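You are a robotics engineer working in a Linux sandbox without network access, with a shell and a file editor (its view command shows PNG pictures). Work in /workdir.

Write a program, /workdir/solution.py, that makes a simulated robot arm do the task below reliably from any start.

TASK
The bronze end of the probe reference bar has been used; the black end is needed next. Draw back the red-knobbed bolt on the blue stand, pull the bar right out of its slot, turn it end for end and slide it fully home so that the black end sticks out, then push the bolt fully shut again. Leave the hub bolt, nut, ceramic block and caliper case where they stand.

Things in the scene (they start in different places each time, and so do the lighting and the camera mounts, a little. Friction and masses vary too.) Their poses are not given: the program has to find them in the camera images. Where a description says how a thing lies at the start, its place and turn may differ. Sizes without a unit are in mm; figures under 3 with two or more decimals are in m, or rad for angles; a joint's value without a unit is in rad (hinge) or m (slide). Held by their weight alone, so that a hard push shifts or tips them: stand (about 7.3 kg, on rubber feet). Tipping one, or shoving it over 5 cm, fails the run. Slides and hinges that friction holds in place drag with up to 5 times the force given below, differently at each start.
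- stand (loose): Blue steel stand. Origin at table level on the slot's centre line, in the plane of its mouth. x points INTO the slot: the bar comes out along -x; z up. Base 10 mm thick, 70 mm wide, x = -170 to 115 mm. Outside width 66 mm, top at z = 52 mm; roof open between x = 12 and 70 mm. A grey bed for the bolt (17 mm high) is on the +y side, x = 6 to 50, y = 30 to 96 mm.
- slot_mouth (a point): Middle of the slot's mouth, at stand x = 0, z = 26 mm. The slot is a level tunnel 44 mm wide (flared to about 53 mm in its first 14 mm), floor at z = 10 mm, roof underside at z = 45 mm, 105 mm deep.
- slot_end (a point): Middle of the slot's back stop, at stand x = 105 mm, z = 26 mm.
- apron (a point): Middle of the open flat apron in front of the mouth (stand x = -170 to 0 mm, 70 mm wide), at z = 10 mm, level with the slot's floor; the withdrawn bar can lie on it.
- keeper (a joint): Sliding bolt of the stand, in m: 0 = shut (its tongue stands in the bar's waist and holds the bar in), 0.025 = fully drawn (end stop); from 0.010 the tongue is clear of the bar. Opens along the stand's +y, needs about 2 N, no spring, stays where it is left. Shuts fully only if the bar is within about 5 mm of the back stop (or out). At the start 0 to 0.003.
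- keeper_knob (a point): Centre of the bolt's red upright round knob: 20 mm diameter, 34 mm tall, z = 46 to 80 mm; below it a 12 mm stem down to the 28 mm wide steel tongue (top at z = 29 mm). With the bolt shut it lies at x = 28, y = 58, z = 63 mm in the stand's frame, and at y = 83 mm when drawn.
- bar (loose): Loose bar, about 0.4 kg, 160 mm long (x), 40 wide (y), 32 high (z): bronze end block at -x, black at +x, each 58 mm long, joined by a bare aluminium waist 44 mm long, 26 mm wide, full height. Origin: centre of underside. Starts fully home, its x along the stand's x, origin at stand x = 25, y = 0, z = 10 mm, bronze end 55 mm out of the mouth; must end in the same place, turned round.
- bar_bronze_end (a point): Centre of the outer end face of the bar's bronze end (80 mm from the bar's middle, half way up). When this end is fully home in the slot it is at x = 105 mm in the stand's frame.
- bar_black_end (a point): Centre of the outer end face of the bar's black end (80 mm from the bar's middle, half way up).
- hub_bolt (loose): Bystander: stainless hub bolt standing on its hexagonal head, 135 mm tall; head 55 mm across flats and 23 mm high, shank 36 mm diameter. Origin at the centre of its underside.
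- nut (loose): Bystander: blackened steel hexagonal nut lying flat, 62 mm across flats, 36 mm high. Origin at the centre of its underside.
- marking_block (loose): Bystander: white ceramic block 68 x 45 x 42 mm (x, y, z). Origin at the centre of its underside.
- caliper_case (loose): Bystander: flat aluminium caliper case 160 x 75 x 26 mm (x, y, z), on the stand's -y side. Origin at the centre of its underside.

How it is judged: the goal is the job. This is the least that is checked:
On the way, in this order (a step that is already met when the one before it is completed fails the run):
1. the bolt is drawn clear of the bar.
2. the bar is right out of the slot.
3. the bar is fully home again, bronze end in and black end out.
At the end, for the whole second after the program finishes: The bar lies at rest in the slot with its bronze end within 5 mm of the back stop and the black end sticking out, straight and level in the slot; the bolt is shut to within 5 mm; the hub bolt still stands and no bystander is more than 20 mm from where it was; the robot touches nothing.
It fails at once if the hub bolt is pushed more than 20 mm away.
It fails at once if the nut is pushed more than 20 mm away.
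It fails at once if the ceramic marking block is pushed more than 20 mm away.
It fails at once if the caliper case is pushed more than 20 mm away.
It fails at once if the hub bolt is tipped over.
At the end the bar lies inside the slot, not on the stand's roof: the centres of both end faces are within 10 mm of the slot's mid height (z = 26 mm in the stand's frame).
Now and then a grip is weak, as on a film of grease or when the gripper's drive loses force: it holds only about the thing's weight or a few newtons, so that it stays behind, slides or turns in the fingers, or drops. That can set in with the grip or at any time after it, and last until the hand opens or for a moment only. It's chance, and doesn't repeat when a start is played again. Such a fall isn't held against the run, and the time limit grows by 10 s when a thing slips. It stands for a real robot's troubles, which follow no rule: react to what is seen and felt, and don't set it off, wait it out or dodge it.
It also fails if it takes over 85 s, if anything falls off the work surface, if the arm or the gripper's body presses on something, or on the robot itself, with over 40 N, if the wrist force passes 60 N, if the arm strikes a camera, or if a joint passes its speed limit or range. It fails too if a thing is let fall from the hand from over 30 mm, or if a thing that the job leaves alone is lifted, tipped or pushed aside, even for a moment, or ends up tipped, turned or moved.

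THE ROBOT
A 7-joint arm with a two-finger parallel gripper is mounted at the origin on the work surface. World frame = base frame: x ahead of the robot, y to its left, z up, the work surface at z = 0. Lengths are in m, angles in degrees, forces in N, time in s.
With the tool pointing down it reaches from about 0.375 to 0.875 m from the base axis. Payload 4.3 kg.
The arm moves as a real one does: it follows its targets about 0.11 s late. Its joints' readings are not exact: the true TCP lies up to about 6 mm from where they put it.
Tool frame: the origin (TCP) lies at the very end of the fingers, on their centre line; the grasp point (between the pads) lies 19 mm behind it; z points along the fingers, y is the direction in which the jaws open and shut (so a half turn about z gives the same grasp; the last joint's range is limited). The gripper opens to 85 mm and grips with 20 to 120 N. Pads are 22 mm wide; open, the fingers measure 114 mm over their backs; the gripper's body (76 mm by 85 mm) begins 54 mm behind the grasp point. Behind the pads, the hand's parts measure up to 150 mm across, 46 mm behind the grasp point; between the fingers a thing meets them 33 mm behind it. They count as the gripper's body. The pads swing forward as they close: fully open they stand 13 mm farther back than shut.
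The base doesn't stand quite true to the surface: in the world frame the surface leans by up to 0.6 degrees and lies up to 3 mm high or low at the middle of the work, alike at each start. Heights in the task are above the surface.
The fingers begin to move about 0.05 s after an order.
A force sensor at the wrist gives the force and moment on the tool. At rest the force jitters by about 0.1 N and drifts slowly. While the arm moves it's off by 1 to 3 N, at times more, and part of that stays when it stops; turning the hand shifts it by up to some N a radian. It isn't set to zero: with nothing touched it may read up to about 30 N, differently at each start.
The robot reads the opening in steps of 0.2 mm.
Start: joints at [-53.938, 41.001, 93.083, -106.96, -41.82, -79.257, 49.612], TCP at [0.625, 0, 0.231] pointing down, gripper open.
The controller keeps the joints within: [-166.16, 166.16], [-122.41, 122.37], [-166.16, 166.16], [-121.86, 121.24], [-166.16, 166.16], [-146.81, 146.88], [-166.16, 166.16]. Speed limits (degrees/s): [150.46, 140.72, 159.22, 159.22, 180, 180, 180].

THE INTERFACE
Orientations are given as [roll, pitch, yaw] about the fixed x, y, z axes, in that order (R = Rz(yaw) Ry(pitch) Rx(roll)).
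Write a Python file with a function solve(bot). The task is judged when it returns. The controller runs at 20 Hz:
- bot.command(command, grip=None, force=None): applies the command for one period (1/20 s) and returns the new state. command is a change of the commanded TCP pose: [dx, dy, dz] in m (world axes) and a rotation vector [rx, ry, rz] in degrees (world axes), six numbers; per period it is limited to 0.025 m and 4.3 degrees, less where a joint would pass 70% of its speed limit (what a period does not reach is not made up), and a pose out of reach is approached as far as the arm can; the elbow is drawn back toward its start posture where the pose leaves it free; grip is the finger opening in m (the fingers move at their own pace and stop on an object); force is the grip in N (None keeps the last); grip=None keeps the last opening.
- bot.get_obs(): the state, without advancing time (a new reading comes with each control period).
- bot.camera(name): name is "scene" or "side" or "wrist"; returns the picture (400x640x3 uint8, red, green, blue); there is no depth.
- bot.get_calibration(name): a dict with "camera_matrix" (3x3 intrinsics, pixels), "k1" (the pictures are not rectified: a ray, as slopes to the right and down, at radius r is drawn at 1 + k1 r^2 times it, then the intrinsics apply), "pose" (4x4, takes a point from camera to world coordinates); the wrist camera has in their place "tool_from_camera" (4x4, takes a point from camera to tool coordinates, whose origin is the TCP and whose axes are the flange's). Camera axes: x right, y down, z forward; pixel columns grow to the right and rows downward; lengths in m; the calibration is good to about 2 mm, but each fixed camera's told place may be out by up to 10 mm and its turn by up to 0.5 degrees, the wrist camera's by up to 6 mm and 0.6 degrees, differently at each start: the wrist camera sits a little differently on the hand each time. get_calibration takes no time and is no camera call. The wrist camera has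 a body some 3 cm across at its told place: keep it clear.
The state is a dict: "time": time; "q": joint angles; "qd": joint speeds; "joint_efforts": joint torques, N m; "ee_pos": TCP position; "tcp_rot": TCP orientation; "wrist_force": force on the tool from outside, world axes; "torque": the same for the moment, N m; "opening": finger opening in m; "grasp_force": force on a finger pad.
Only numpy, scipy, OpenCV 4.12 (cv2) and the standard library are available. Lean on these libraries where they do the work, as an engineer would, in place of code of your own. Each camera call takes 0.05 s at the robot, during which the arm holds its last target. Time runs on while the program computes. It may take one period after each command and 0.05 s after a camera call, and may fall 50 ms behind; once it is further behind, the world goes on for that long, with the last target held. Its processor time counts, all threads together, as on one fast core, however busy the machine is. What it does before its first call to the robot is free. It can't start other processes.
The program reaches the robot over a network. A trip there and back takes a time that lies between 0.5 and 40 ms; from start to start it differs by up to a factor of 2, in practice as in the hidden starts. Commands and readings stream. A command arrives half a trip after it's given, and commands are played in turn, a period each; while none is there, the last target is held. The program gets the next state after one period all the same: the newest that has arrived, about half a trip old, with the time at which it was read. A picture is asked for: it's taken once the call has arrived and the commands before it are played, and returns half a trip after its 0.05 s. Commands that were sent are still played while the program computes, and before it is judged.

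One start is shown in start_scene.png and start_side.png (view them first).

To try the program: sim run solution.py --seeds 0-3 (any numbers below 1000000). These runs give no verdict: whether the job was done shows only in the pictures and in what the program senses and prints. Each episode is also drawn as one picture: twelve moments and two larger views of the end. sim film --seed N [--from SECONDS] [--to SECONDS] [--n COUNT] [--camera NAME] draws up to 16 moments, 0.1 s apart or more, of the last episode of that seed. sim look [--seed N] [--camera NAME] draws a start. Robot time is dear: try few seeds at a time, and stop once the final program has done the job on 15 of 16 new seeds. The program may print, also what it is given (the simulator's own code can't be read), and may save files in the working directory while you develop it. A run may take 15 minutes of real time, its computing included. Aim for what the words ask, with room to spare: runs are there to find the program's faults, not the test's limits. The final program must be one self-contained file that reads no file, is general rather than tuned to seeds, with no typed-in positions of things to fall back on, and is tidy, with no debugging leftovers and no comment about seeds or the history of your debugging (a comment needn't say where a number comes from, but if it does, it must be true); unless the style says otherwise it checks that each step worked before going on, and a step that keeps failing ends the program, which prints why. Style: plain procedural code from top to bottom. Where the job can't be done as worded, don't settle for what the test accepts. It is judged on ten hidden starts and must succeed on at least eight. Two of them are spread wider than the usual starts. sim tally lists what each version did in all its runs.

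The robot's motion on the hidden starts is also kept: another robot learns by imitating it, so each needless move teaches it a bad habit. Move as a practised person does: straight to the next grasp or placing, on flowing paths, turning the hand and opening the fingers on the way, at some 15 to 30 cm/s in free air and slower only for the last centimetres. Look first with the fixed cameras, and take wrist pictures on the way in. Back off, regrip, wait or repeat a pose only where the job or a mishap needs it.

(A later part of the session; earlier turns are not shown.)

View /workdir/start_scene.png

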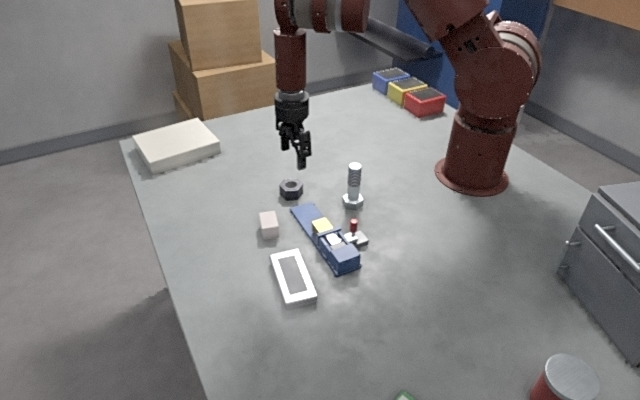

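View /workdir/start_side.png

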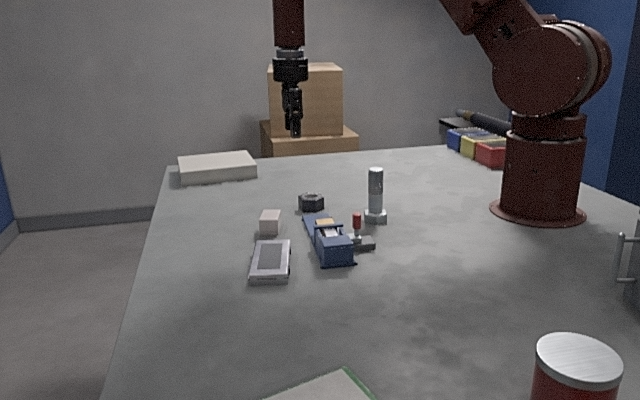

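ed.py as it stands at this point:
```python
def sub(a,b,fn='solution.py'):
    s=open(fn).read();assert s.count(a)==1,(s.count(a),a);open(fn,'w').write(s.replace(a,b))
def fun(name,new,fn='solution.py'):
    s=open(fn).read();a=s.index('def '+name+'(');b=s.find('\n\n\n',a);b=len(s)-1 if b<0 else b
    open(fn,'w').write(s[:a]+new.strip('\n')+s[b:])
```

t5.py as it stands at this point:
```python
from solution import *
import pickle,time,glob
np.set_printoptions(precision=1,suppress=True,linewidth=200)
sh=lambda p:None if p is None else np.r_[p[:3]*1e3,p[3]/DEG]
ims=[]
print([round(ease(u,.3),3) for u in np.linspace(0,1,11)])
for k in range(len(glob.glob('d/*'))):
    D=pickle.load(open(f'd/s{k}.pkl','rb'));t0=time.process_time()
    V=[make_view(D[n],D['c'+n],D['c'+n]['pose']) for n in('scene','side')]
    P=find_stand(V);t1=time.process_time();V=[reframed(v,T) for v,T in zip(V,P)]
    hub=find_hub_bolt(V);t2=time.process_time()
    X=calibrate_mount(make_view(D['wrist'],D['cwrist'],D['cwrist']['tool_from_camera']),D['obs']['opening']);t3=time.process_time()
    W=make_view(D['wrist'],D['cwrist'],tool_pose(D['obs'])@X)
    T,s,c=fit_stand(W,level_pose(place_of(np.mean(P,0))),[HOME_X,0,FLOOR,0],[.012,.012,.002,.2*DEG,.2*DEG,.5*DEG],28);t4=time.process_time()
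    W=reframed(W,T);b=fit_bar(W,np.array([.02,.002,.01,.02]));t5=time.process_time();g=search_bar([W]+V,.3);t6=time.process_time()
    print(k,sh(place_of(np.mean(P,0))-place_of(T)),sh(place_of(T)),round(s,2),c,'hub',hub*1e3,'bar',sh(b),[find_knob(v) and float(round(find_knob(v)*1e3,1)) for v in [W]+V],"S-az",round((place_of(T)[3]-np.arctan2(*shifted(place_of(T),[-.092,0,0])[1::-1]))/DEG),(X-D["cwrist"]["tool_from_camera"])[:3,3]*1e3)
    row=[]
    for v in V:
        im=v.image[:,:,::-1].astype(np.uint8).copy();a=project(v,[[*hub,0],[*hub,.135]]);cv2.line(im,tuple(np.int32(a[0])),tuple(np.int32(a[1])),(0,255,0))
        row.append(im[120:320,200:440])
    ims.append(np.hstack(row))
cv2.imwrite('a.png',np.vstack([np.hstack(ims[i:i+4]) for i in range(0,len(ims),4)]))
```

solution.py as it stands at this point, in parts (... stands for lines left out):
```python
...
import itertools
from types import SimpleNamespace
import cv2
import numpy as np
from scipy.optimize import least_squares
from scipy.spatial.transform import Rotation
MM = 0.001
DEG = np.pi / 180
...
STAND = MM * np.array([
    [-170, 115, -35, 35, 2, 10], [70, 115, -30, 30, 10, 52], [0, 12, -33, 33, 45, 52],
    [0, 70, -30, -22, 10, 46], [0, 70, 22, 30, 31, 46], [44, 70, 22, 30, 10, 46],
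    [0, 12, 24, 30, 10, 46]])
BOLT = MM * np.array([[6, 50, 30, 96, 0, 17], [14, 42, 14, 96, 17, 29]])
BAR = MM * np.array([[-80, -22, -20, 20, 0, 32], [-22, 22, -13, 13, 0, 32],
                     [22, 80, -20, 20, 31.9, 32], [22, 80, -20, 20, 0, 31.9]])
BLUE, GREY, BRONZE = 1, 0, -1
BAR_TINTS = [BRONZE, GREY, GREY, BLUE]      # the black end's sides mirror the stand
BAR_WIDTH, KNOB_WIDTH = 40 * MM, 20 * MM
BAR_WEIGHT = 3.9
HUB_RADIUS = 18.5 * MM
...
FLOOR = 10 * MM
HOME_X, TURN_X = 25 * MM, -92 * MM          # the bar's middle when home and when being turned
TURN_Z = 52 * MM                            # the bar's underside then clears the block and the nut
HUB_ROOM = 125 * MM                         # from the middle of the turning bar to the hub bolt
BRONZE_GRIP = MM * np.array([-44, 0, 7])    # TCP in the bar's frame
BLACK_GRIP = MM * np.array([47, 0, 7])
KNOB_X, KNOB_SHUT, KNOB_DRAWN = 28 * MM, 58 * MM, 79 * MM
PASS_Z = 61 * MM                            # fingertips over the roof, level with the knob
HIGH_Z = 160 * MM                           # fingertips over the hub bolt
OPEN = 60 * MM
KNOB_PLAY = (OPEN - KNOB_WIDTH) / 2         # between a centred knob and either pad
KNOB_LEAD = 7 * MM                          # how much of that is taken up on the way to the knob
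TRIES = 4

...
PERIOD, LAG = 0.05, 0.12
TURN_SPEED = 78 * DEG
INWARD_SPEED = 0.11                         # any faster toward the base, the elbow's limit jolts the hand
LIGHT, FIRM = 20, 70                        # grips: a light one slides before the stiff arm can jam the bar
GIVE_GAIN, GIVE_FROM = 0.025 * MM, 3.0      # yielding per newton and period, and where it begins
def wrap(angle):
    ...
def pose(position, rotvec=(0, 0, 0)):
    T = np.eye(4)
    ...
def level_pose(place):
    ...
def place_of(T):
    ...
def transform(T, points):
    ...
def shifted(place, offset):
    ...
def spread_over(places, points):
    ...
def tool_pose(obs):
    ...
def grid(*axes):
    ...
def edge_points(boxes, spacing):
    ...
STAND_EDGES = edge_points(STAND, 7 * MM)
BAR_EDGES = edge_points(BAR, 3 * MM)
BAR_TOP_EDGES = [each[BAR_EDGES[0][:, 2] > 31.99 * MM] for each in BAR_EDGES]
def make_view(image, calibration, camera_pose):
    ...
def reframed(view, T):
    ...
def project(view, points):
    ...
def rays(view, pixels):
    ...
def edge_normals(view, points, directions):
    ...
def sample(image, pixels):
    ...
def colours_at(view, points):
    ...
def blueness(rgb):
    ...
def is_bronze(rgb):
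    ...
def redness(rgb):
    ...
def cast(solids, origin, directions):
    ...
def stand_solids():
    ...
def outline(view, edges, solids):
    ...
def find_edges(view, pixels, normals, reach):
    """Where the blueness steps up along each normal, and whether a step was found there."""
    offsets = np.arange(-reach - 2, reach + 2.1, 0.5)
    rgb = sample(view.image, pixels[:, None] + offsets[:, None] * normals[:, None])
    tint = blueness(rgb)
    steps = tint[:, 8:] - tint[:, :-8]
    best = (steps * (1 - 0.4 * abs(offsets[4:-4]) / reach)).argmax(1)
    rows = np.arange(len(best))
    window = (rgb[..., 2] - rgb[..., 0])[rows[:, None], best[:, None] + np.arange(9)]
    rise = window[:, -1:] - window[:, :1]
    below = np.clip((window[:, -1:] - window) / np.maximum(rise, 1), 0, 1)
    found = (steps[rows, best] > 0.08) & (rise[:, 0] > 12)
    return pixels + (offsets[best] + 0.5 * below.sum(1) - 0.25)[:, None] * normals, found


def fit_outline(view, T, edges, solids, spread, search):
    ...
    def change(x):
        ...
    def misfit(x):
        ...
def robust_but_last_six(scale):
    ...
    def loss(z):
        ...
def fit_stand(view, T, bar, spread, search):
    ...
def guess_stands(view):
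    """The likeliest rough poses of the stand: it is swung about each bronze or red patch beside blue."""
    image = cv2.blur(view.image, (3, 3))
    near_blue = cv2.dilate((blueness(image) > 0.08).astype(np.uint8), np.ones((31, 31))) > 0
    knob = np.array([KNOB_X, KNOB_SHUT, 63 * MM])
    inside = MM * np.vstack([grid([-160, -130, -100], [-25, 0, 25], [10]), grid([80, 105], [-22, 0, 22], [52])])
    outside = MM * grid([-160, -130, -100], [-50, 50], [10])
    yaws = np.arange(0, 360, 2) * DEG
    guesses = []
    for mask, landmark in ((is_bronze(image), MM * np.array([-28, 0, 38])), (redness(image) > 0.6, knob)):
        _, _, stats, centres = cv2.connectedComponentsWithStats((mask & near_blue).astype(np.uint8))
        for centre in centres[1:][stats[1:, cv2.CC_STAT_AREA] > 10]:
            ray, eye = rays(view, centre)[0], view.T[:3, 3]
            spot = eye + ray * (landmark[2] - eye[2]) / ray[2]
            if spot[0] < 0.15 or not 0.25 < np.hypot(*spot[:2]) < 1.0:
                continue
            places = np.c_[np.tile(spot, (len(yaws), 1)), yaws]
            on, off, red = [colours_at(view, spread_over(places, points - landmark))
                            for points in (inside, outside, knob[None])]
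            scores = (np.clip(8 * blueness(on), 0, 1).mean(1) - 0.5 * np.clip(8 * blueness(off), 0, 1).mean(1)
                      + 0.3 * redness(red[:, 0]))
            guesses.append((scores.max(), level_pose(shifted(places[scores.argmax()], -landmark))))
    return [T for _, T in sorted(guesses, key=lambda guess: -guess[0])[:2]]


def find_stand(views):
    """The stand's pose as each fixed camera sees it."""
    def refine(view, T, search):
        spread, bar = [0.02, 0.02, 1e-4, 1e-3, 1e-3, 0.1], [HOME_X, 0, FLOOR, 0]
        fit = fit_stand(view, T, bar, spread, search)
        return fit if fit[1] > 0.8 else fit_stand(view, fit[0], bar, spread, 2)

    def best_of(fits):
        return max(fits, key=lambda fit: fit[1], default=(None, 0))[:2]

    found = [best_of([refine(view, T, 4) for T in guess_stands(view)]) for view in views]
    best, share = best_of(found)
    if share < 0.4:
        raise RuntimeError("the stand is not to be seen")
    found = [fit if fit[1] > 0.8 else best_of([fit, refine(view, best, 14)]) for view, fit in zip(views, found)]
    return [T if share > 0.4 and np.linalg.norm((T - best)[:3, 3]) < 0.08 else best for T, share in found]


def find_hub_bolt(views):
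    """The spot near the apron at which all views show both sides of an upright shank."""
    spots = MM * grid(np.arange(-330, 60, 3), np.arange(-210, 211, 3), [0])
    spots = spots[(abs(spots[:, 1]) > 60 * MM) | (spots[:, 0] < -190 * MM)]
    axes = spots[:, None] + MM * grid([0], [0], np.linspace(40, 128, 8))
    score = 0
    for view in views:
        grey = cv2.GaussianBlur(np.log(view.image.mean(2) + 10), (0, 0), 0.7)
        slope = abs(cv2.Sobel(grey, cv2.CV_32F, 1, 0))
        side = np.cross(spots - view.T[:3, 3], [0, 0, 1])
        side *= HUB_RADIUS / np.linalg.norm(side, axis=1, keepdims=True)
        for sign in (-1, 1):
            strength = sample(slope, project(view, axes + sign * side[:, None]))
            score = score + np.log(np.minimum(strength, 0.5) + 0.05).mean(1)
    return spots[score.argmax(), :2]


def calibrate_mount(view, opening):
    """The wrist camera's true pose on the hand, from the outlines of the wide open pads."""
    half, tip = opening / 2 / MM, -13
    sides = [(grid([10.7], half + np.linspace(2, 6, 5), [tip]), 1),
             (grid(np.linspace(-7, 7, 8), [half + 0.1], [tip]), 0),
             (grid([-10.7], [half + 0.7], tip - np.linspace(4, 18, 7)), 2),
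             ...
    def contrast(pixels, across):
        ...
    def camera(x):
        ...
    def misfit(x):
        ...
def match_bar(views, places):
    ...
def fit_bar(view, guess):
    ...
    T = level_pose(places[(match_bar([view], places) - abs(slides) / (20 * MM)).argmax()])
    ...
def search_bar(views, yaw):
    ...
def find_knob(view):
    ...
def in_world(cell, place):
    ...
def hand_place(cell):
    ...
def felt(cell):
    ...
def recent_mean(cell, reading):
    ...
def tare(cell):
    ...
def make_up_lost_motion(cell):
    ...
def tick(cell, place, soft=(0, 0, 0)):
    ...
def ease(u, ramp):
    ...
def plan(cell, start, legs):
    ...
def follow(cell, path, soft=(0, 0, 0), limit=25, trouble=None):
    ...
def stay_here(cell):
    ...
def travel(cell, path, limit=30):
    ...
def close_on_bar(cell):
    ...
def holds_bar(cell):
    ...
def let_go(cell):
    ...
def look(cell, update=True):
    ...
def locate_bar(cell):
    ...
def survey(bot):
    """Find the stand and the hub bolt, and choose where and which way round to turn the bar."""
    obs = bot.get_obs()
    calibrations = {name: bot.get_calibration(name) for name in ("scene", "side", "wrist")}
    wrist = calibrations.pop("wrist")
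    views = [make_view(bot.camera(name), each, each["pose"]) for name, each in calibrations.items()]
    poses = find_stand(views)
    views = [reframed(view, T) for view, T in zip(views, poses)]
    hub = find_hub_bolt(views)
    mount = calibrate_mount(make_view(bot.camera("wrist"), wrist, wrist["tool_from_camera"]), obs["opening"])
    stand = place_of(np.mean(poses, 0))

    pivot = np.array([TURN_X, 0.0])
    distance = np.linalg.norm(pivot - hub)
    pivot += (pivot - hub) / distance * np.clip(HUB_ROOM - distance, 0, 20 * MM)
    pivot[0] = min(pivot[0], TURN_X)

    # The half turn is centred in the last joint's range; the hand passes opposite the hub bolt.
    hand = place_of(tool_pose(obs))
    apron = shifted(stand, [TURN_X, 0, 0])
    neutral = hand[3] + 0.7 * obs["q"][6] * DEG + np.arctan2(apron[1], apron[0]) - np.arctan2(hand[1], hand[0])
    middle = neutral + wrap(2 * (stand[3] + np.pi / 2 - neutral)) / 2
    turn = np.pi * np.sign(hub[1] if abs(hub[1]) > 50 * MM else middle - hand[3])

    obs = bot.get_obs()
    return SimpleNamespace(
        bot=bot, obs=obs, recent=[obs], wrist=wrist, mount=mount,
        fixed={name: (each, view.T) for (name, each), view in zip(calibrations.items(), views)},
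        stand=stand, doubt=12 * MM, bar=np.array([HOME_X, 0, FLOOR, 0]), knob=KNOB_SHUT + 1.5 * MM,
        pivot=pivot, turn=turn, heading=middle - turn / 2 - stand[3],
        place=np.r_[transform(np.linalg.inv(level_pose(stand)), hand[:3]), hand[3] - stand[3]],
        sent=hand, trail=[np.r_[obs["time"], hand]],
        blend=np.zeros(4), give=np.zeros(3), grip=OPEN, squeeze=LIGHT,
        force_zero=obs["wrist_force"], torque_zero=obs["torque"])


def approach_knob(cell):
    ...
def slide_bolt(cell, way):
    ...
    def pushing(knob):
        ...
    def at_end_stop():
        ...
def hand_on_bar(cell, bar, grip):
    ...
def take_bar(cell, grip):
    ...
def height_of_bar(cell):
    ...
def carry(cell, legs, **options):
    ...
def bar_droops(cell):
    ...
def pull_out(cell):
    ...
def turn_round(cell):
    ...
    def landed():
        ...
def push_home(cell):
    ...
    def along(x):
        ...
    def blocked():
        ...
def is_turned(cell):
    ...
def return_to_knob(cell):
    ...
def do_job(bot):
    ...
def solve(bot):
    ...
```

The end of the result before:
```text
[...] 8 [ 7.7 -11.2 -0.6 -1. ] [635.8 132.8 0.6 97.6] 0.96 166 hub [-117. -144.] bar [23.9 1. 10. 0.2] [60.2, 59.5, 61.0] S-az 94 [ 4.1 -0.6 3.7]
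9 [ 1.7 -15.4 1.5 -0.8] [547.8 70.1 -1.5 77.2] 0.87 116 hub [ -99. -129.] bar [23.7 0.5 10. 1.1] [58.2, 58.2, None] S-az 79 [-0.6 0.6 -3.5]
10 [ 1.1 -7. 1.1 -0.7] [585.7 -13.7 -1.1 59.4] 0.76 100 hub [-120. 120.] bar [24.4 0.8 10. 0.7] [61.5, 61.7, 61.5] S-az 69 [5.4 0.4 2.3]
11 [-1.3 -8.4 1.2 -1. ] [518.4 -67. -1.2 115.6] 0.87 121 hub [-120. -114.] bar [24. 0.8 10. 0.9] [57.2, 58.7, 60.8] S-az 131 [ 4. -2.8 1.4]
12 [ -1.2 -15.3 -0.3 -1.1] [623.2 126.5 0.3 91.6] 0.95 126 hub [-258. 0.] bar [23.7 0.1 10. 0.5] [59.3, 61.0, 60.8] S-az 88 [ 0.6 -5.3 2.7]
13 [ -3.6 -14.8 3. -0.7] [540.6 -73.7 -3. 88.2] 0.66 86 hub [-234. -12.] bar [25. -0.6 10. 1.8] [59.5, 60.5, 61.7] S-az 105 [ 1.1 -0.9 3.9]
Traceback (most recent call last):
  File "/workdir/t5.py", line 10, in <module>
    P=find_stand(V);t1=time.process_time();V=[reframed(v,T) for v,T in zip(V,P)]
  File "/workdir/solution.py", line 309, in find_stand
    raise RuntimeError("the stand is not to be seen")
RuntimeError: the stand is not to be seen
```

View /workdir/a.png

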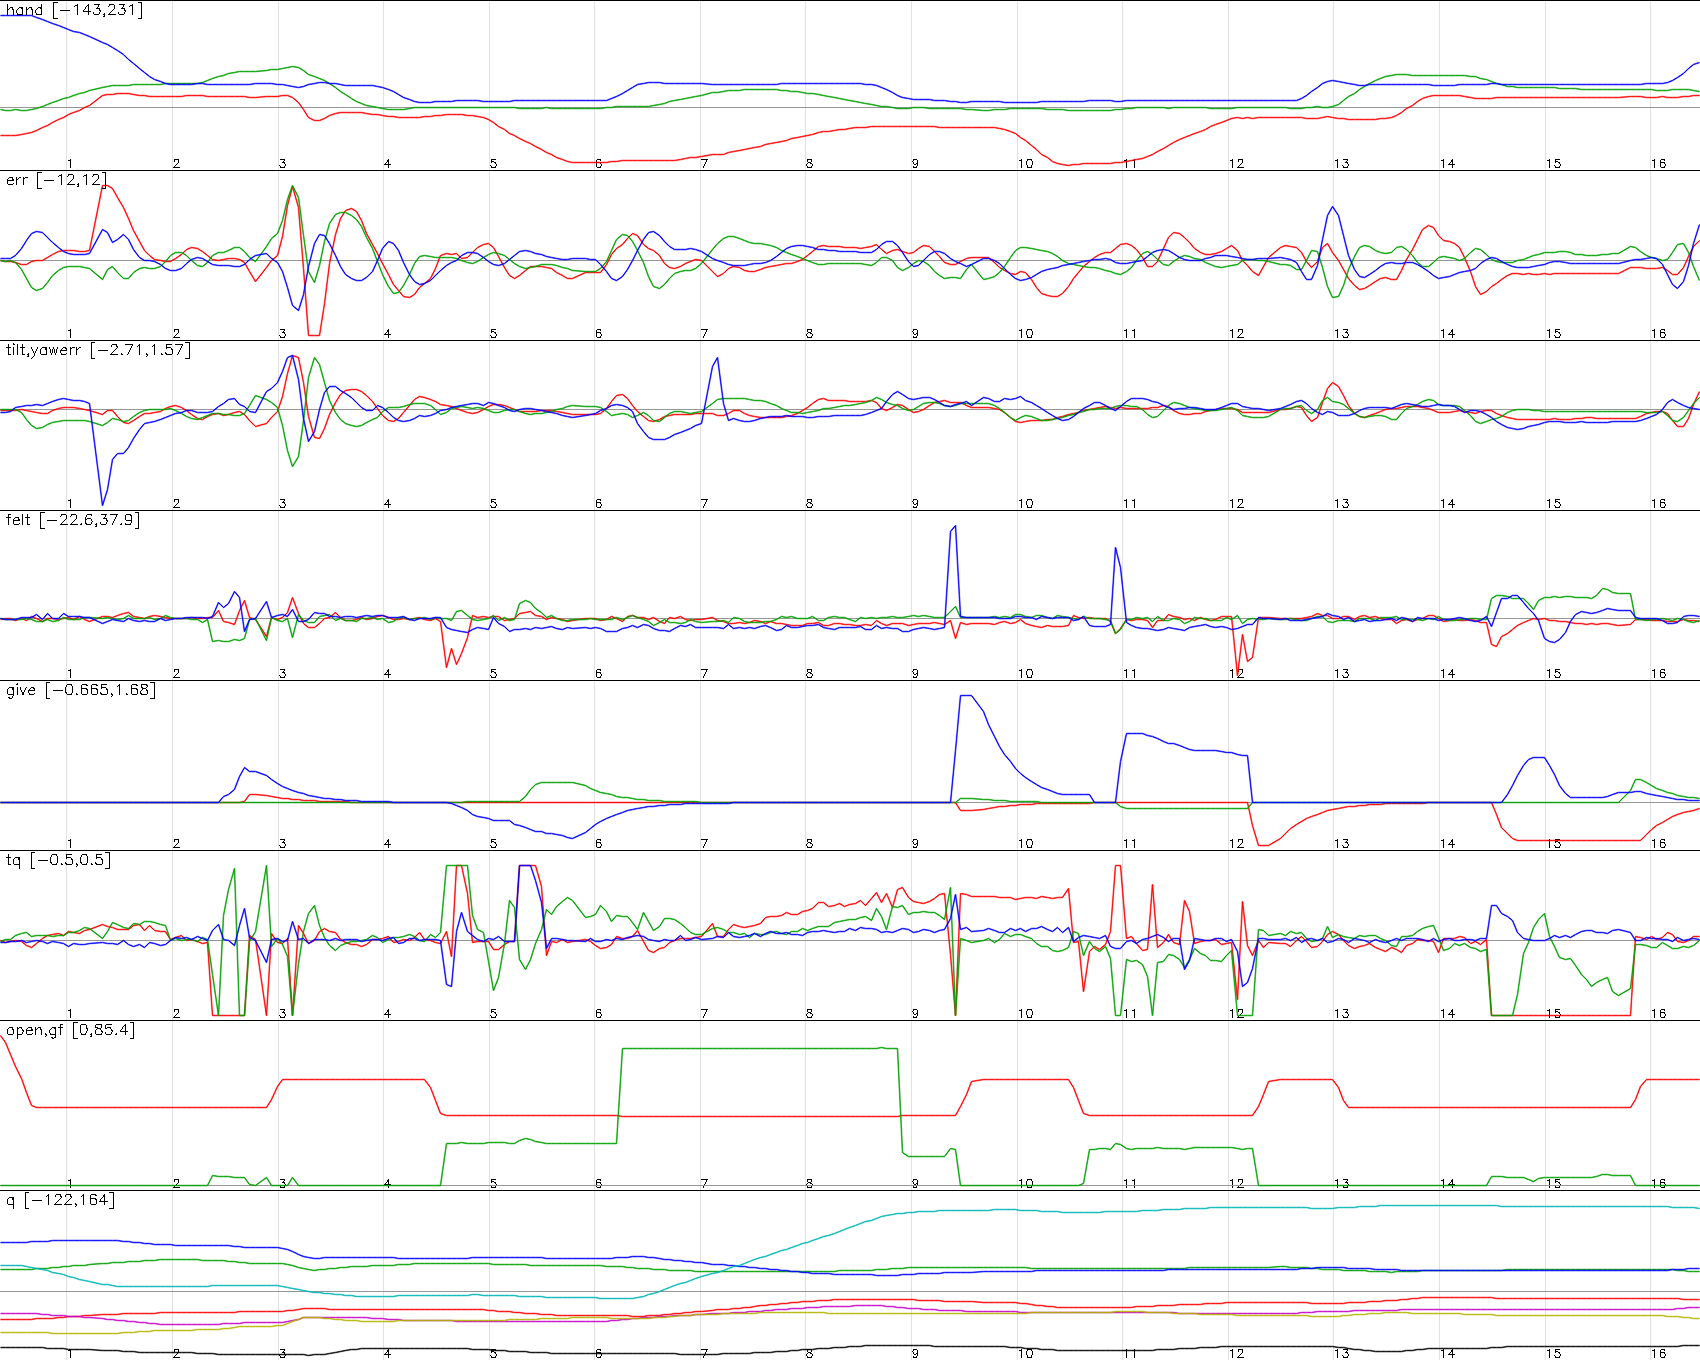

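```bash
cd /workdir; python3 -c "
from solution import *
import pickle
R=[]
for k in (14,19,8):
    D=pickle.load(open(f'd/s{k}.pkl','rb'));row=[]
    for n in('scene','side'):
        v=make_view(D[n],D['c'+n],D['c'+n]['pose']);c=np.int32(project(v,guess_stands(v)[0][:3,3]));im=np.clip(v.image,0,255).astype(np.uint8)[c[1]-50:c[1]+40,c[0]-50:c[0]+50,::-1]
        row.append(cv2.resize(im,(550,500),interpolation=cv2.INTER_NEAREST))
    row.append(cv2.resize(D['wrist'][:,:,::-1],(800,500)));R.append(np.hstack(row))
cv2.imwrite('b.png',np.vstack(R))"
```

View /workdir/b.png

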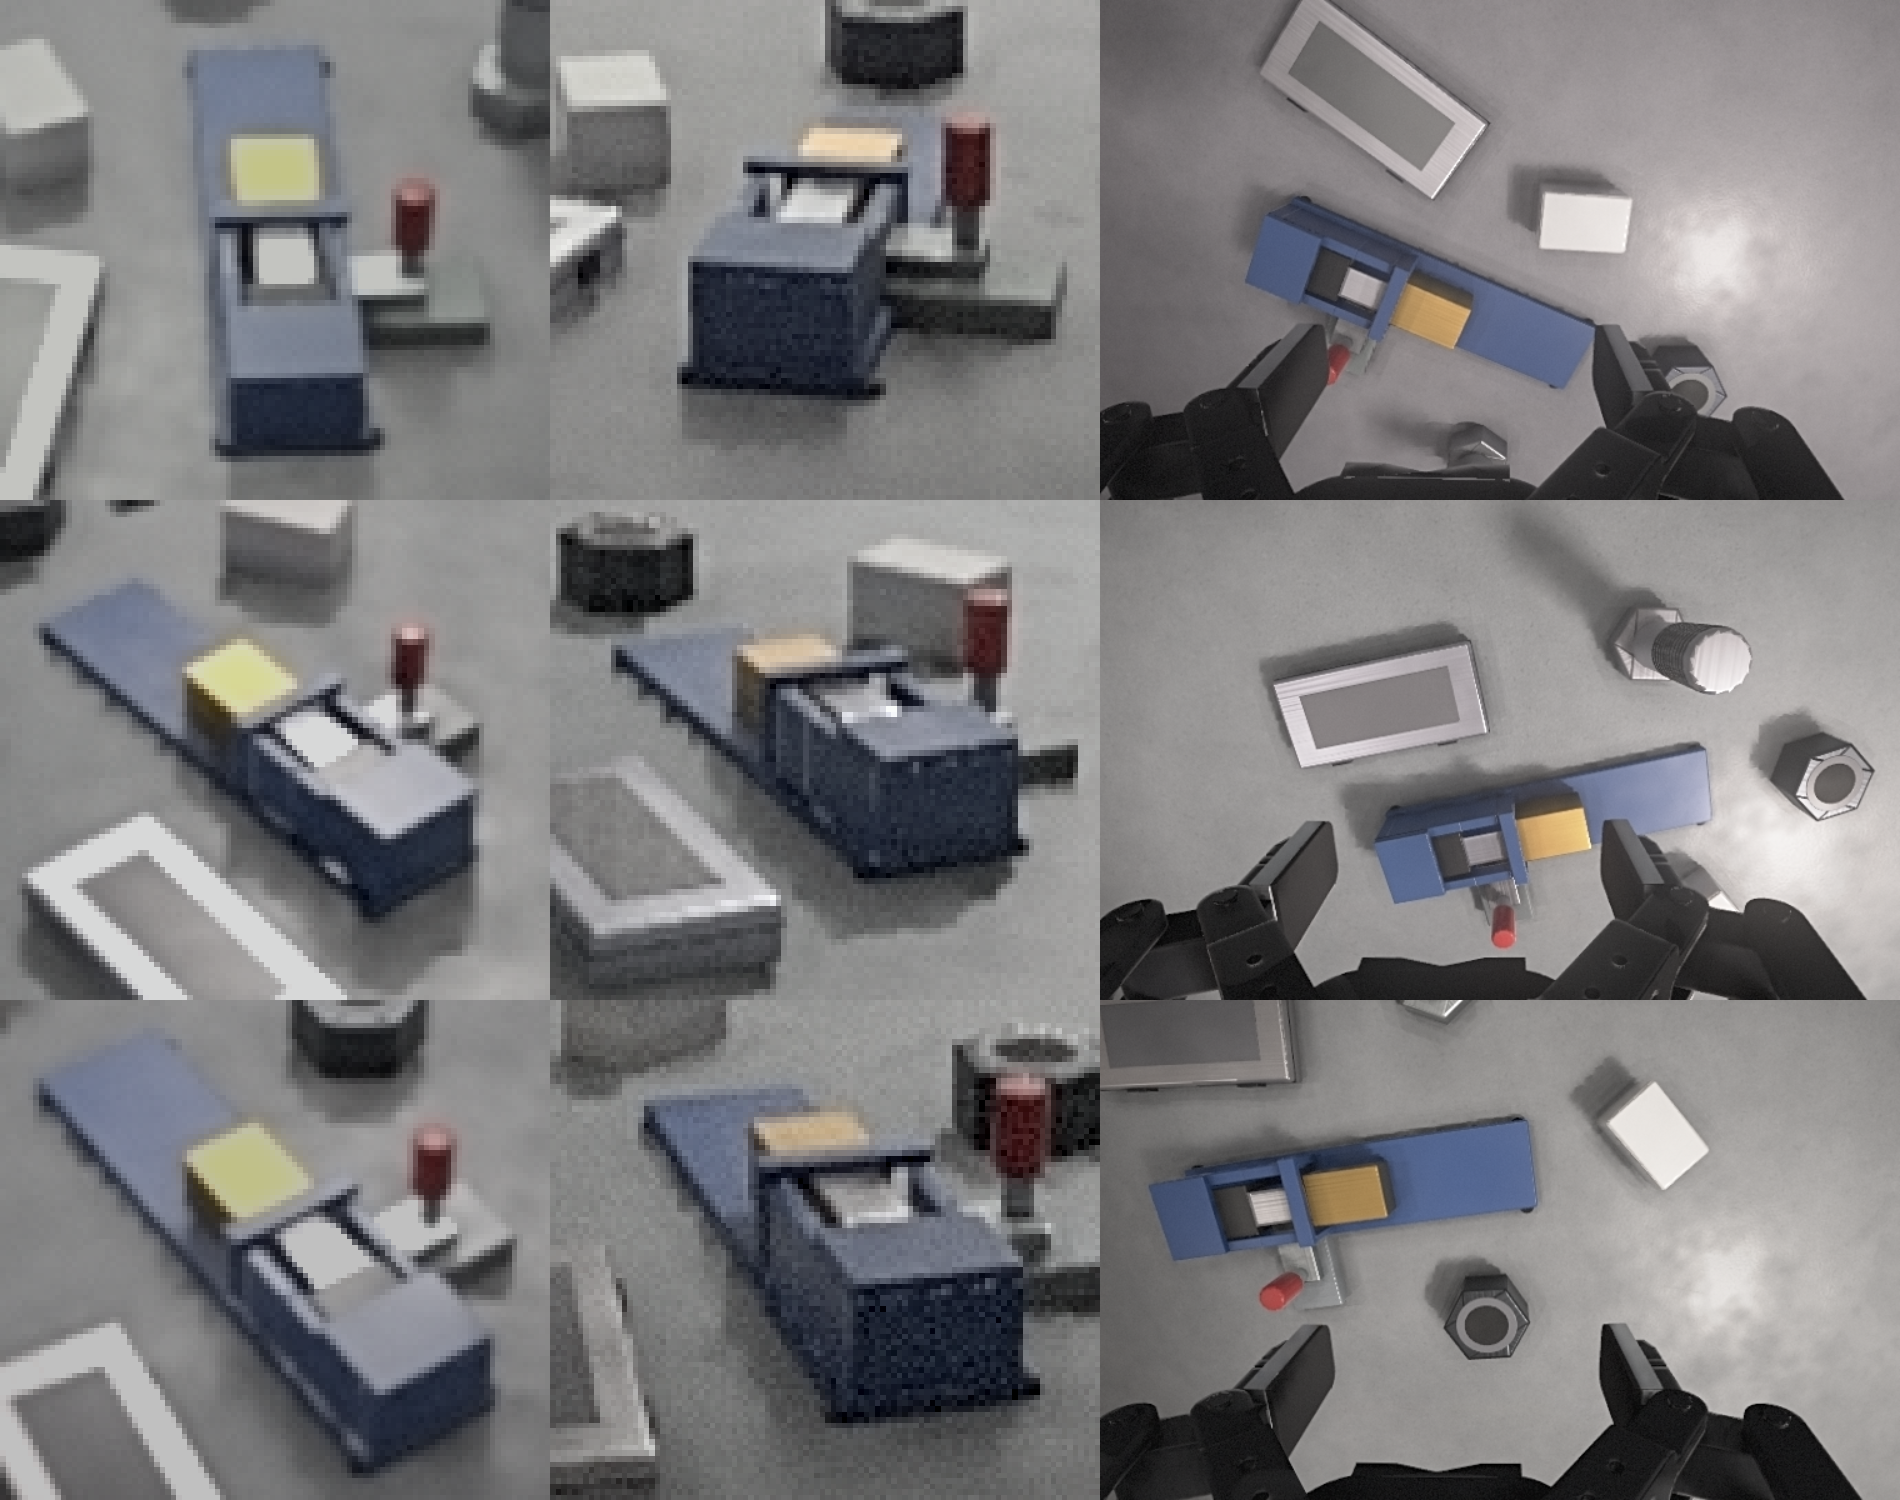

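```bash
cd /workdir; python3 - <<'E'
from ed import *
sub("(steps[rows, best] > 0.08) & (rise[:, 0] > 12)","(steps[rows, best] > 0.035) & (rise[:, 0] > 7)")
fun('find_stand','''
def find_stand(views):
    """The stand's pose as each fixed camera sees it."""
    def refine(view, T, search):
        spread, bar = [0.02, 0.02, 1e-4, 1e-3, 1e-3, 0.1], [HOME_X, 0, FLOOR, 0]
        T, share, _ = fit_stand(view, T, bar, spread, search)
        if share < 0.8:
            T, share, _ = fit_stand(view, T, bar, spread, 2)
        return T, 0.8 * share + 0.2 * redness(colours_at(view, transform(T, [KNOB]))[0])

    def best_of(fits):
        return max(fits, key=lambda fit: fit[1], default=(None, 0))

    found = [best_of([refine(view, T, 4) for T in guess_stands(view)]) for view in views]
    best, merit = best_of(found)
    if merit < 0.35:
        raise RuntimeError("the stand is not to be seen")
    found = [fit if fit[1] > 0.8 else best_of([fit, refine(view, best, 14)]) for view, fit in zip(views, found)]
    return [T if merit > 0.35 and np.linalg.norm((T - best)[:3, 3]) < 0.1 else best for T, merit in found]
''')
sub("    knob = np.array([KNOB_X, KNOB_SHUT, 63 * MM])\n","");sub("> 0.6, knob)","> 0.6, KNOB)");sub("knob[None]","KNOB[None]")
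sub("PASS_Z = 61","KNOB = np.array([KNOB_X, KNOB_SHUT + 1.5 * MM, 63 * MM])\nPASS_Z = 61");sub("knob=KNOB_SHUT + 1.5 * MM","knob=KNOB[1]")
fun('find_hub_bolt','''
def find_hub_bolt(views):
    """The spot near the apron at which all views show the two sides and the top of an upright shank."""
    spots = MM * grid(np.arange(-330, 0, 3), np.arange(-210, 211, 3), [0])
    spots = spots[(abs(spots[:, 1]) > 60 * MM) | (spots[:, 0] < -190 * MM)]
    axes = spots[:, None] + MM * grid([0], [0], np.linspace(40, 128, 8))
    score = 0
    for view in views:
        grey = cv2.GaussianBlur(np.log(view.image.mean(2) + 10), (0, 0), 0.7)
        across, upward = abs(cv2.Sobel(grey, cv2.CV_32F, 1, 0)), abs(cv2.Sobel(grey, cv2.CV_32F, 0, 1))
        away = ((spots - view.T[:3, 3]) * [1, 1, 0])[:, None]
        away *= HUB_RADIUS / np.linalg.norm(away, axis=-1, keepdims=True)
        side = np.cross(away, [0, 0, 1])
        rim = spots[:, None] + [0, 0, 134 * MM] + 0.9 * away + side * [[-0.3], [0], [0.3]]
        for slope, points, weight in ((across, axes + side, 1), (across, axes - side, 1), (upward, rim, 0.4)):
            score = score + weight * np.log(np.minimum(sample(slope, project(view, points)), 0.5) + 0.05).mean(1)
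    return spots[score.argmax(), :2]
''')
E
OMP_NUM_THREADS=1 python3 t5.py | tail -n +2 | sed 's/  */ /g'
```

View /workdir/a.png

```text
0 [-2.2 -2.9 0.7 -0.9] [635.3 41.5 -0.7 57.7] 0.97 140 hub [-240. 3.] bar [24.6 0.8 10. 0.6] [58.2, 60.7, 56.2] S-az 61 [ 4.7 -2.2 4. ]
1 [11. -5.6 0.4 -1.3] [491.8 265.4 -0.4 122. ] 0.66 74 hub [-123. -120.] bar [22.6 0.7 10.2 1. ] [None, 57.8, 59.2] S-az 103 [3.9 3.6 2.7]
2 [ 6. 9.5 0. -0.9] [646.1 53.7 -0. 62.9] 0.93 127 hub [-117. -123.] bar [22.8 0.7 10. 0.8] [60.3, 60.0, 60.8] S-az 66 [ 5.9 -1. 1.3]
3 [ 0.3 -13.3 1.1 -1. ] [586.2 -33.3 -1.1 96.5] 0.93 120 hub [-120. 114.] bar [22.6 0.6 10. 0.8] [57.2, 59.0, 59.7] S-az 108 [ 1.2 -0.5 4.7]
4 [-1. -7.9 0.5 -1.2] [585.5 -9.7 -0.5 62.4] 0.85 108 hub [-117. -120.] bar [23.5 1.5 9.9 -2. ] [59.0, 61.0, None] S-az 72 [ 0.6 -0.3 -2.6]
5 [ 4.9 -7.3 0.8 -0.7] [486.4 121.6 -0.8 76.1] 0.74 99 hub [-249. -3.] bar [23.7 1.3 10. 1.1] [None, 62.3, 60.5] S-az 72 [-2.6 -1.8 -0.4]
6 [ 3.9 -2.1 0.6 -0.9] [494. 3.7 -0.6 82.2] 0.8 107 hub [-120. 117.] bar [23.7 2. 10. 0.2] [55.3, 60.2, 60.8] S-az 93 [ 1.6 -2.1 6.4]
7 [ 1.6 -1.1 -0. -1. ] [589.4 140. 0. 72.2] 0.92 121 hub [-120. 129.] bar [23.4 1.8 10. -0.2] [57.8, 59.0, 59.2] S-az 67 [1.8 1.5 3.3]
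8 [ 7.7 -10.8 -0.7 -1.2] [635.8 132.9 0.7 97.6] 0.96 166 hub [ -93. -150.] bar [23.7 1. 10. 0.2] [60.2, 59.5, 60.7] S-az 94 [ 4.1 -0.6 3.7]
9 [ 1.3 -15.1 1.5 -1.1] [547.8 70.2 -1.5 77.1] 0.88 117 hub [ -96. -132.] bar [23.7 0.5 10. 1.1] [58.2, 57.8, None] S-az 79 [-0.6 0.6 -3.5]
10 [ 1. -8.2 1. -0.8] [585.8 -13.5 -1. 59.4] 0.85 112 hub [-108. 123.] bar [24.3 0.8 10. 0.6] [61.5, 63.2, 60.5] S-az 69 [5.4 0.4 2.3]
11 [-1.4 -8.5 1.1 -1. ] [518.4 -67. -1.1 115.6] 0.94 131 hub [-120. -114.] bar [24.1 0.9 10. 1. ] [57.2, 58.7, 60.8] S-az 131 [ 4. -2.8 1.4]
12 [ -1.4 -15.1 -0.3 -1.1] [623.2 126.6 0.3 91.6] 0.95 127 hub [-261. 0.] bar [23.5 0.1 10. 0.6] [59.3, 60.3, 60.8] S-az 88 [ 0.6 -5.3 2.7]
13 [ -3.5 -15. 2.9 -1. ] [540.3 -73.6 -2.9 88.3] 0.88 115 hub [-237. -12.] bar [24.9 -0.9 10. 1.4] [58.7, 60.5, 61.7] S-az 105 [ 1.1 -0.9 3.9]
14 [ -1.5 -11. 1.9 -0.1] [550.7 71.1 -1.9 65.4] 0.95 146 hub [-132. 144.] bar [23.4 0.1 10. 0.5] [53.5, 59.0, 62.5] S-az 67 [4.5 1.4 3.2]
15 [ 6.6 -5.2 1.2 -1.1] [542.2 67.2 -1.2 107.4] 0.82 107 hub [-261. -18.] bar [24.1 0.6 10. 1. ] [60.2, 60.7, 59.8] S-az 109 [ 1.7 -1.7 -0.4]
16 [ 0.2 -5.3 -0.2 -1.1] [562.7 159.6 0.2 80.7] 0.9 121 hub [-123. -141.] bar [25.1 0.4 10. 1.1] [58.5, 59.5, 59.0] S-az 73 [ 5.7 0.6 -1.5]
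17 [ -3.8 -24.8 1.8 -1. ] [555.5 -52. -1.8 91.2] 0.94 120 hub [-246. 15.] bar [23.3 0.9 10. 0.8] [57.2, 56.8, 62.5] S-az 106 [ 4.9 -0.2 4.8]
18 [ 0.5 9.5 0.2 -1. ] [653.3 87.4 -0.2 79.6] 0.95 126 hub [-108. -138.] bar [23.1 0.1 10. 0.7] [58.7, 58.5, 58.8] S-az 80 [ 0.1 -5.5 2.6]
19 [ 2.5 -4.7 1.2 -0.8] [515.3 -25.5 -1.2 102. ] 0.89 123 hub [-111. -141.] bar [24.1 -0.4 10. 1.4] [58.7, None, 59.7] S-az 114 [ 3.4 -1.2 2.5]
20 [ 1.1 -10.9 -0.9 -0.5] [671.6 95.6 0.9 105.1] 0.98 120 hub [-117. -141.] bar [23.5 0.1 10.1 -0.2] [58.8, 59.2, 60.0] S-az 105 [ 3.7 -0.2 -1.3]
21 [ 2.4 -18.2 1.2 -1.1] [530.9 142.1 -1.2 58. ] 0.84 115 hub [-276. 27.] bar [22.9 0.8 10.1 1.2] [None, 57.2, 61.0] S-az 50 [ 0.8 -3.5 2.9]
22 [ 3.5 -10.1 -0.1 -1. ] [650.9 30.4 0.1 98.8] 0.96 126 hub [-246. 24.] bar [23.7 1.4 9.9 0.2] [58.5, 58.8, 59.5] S-az 104 [-3.5 -0.7 1.9]
23 [ 9.1 -15.3 1.1 -1.3] [483.3 172.2 -1.1 113. ] 0.54 68 hub [-144. 129.] bar None [None, 57.0, 56.8] S-az 103 [-0.6 0.1 -4.3]
24 [-5.7 -1.4 -4.6 -0.7] [540.5 89.5 4.5 121.2] 0.68 97 hub [-141. 129.] bar [26. 3.6 10. 2.3] [57.5, 56.2, 57.8] S-az 120 [-1.6 5.4 -5.7]
25 [-3.1 1.7 1.5 -1.4] [509.5 42.7 -1.5 81.5] 0.78 107 hub [-255. -15.] bar [23.6 0.5 10. 1.2] [52.5, 57.5, 58.2] S-az 87 [-0.5 -0.4 -3.4]
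26 [ 4.5 -4.9 -0.2 -0.7] [533.6 182.5 0.2 71.2] 0.79 106 hub [-258. 9.] bar [23.8 2.2 10. -2.1] [None, 58.8, 59.8] S-az 61 [ 0.8 1.8 -0. ]
27 [ 1.9 3. 0.1 -0.5] [554.9 133.2 -0.1 66.5] 0.92 124 hub [-120. 144.] bar [23.9 -0.3 10. 1. ] [57.2, 60.5, 61.0] S-az 61 [ 7.1 -1.6 4.5]
28 [ -1.6 -10.2 0.4 -1. ] [682.6 -72.8 -0.4 101.6] 0.99 120 hub [-255. -36.] bar [24.1 0.5 10. 0.4] [61.2, 59.5, 62.2] S-az 115 [0.7 2.5 0.3]
29 [ 2.9 12.9 0.2 -0.8] [490.6 -42.6 -0.2 96.5] 0.86 111 hub [ -96. -132.] bar [24.4 1.5 10. 1.1] [None, 58.2, 57.5] S-az 112 [-1.9 -3.7 3.8]
30 [ -0.4 -11.9 1.6 -0.8] [498. 51.8 -1.6 70.9] 0.81 109 hub [-105. -141.] bar [24.7 1.1 10.1 1.4] [56.0, 59.0, 60.8] S-az 75 [ 3.3 -1. -1.2]
31 [-1.8 -8.8 0.3 0.8] [654.9 -96.8 -0.3 69.8] 0.94 109 hub [-231. 12.] bar [23.2 -0. 10.1 -0.6] [58.0, 57.5, 63.5] S-az 86 [2.5 0.5 4. ]
```

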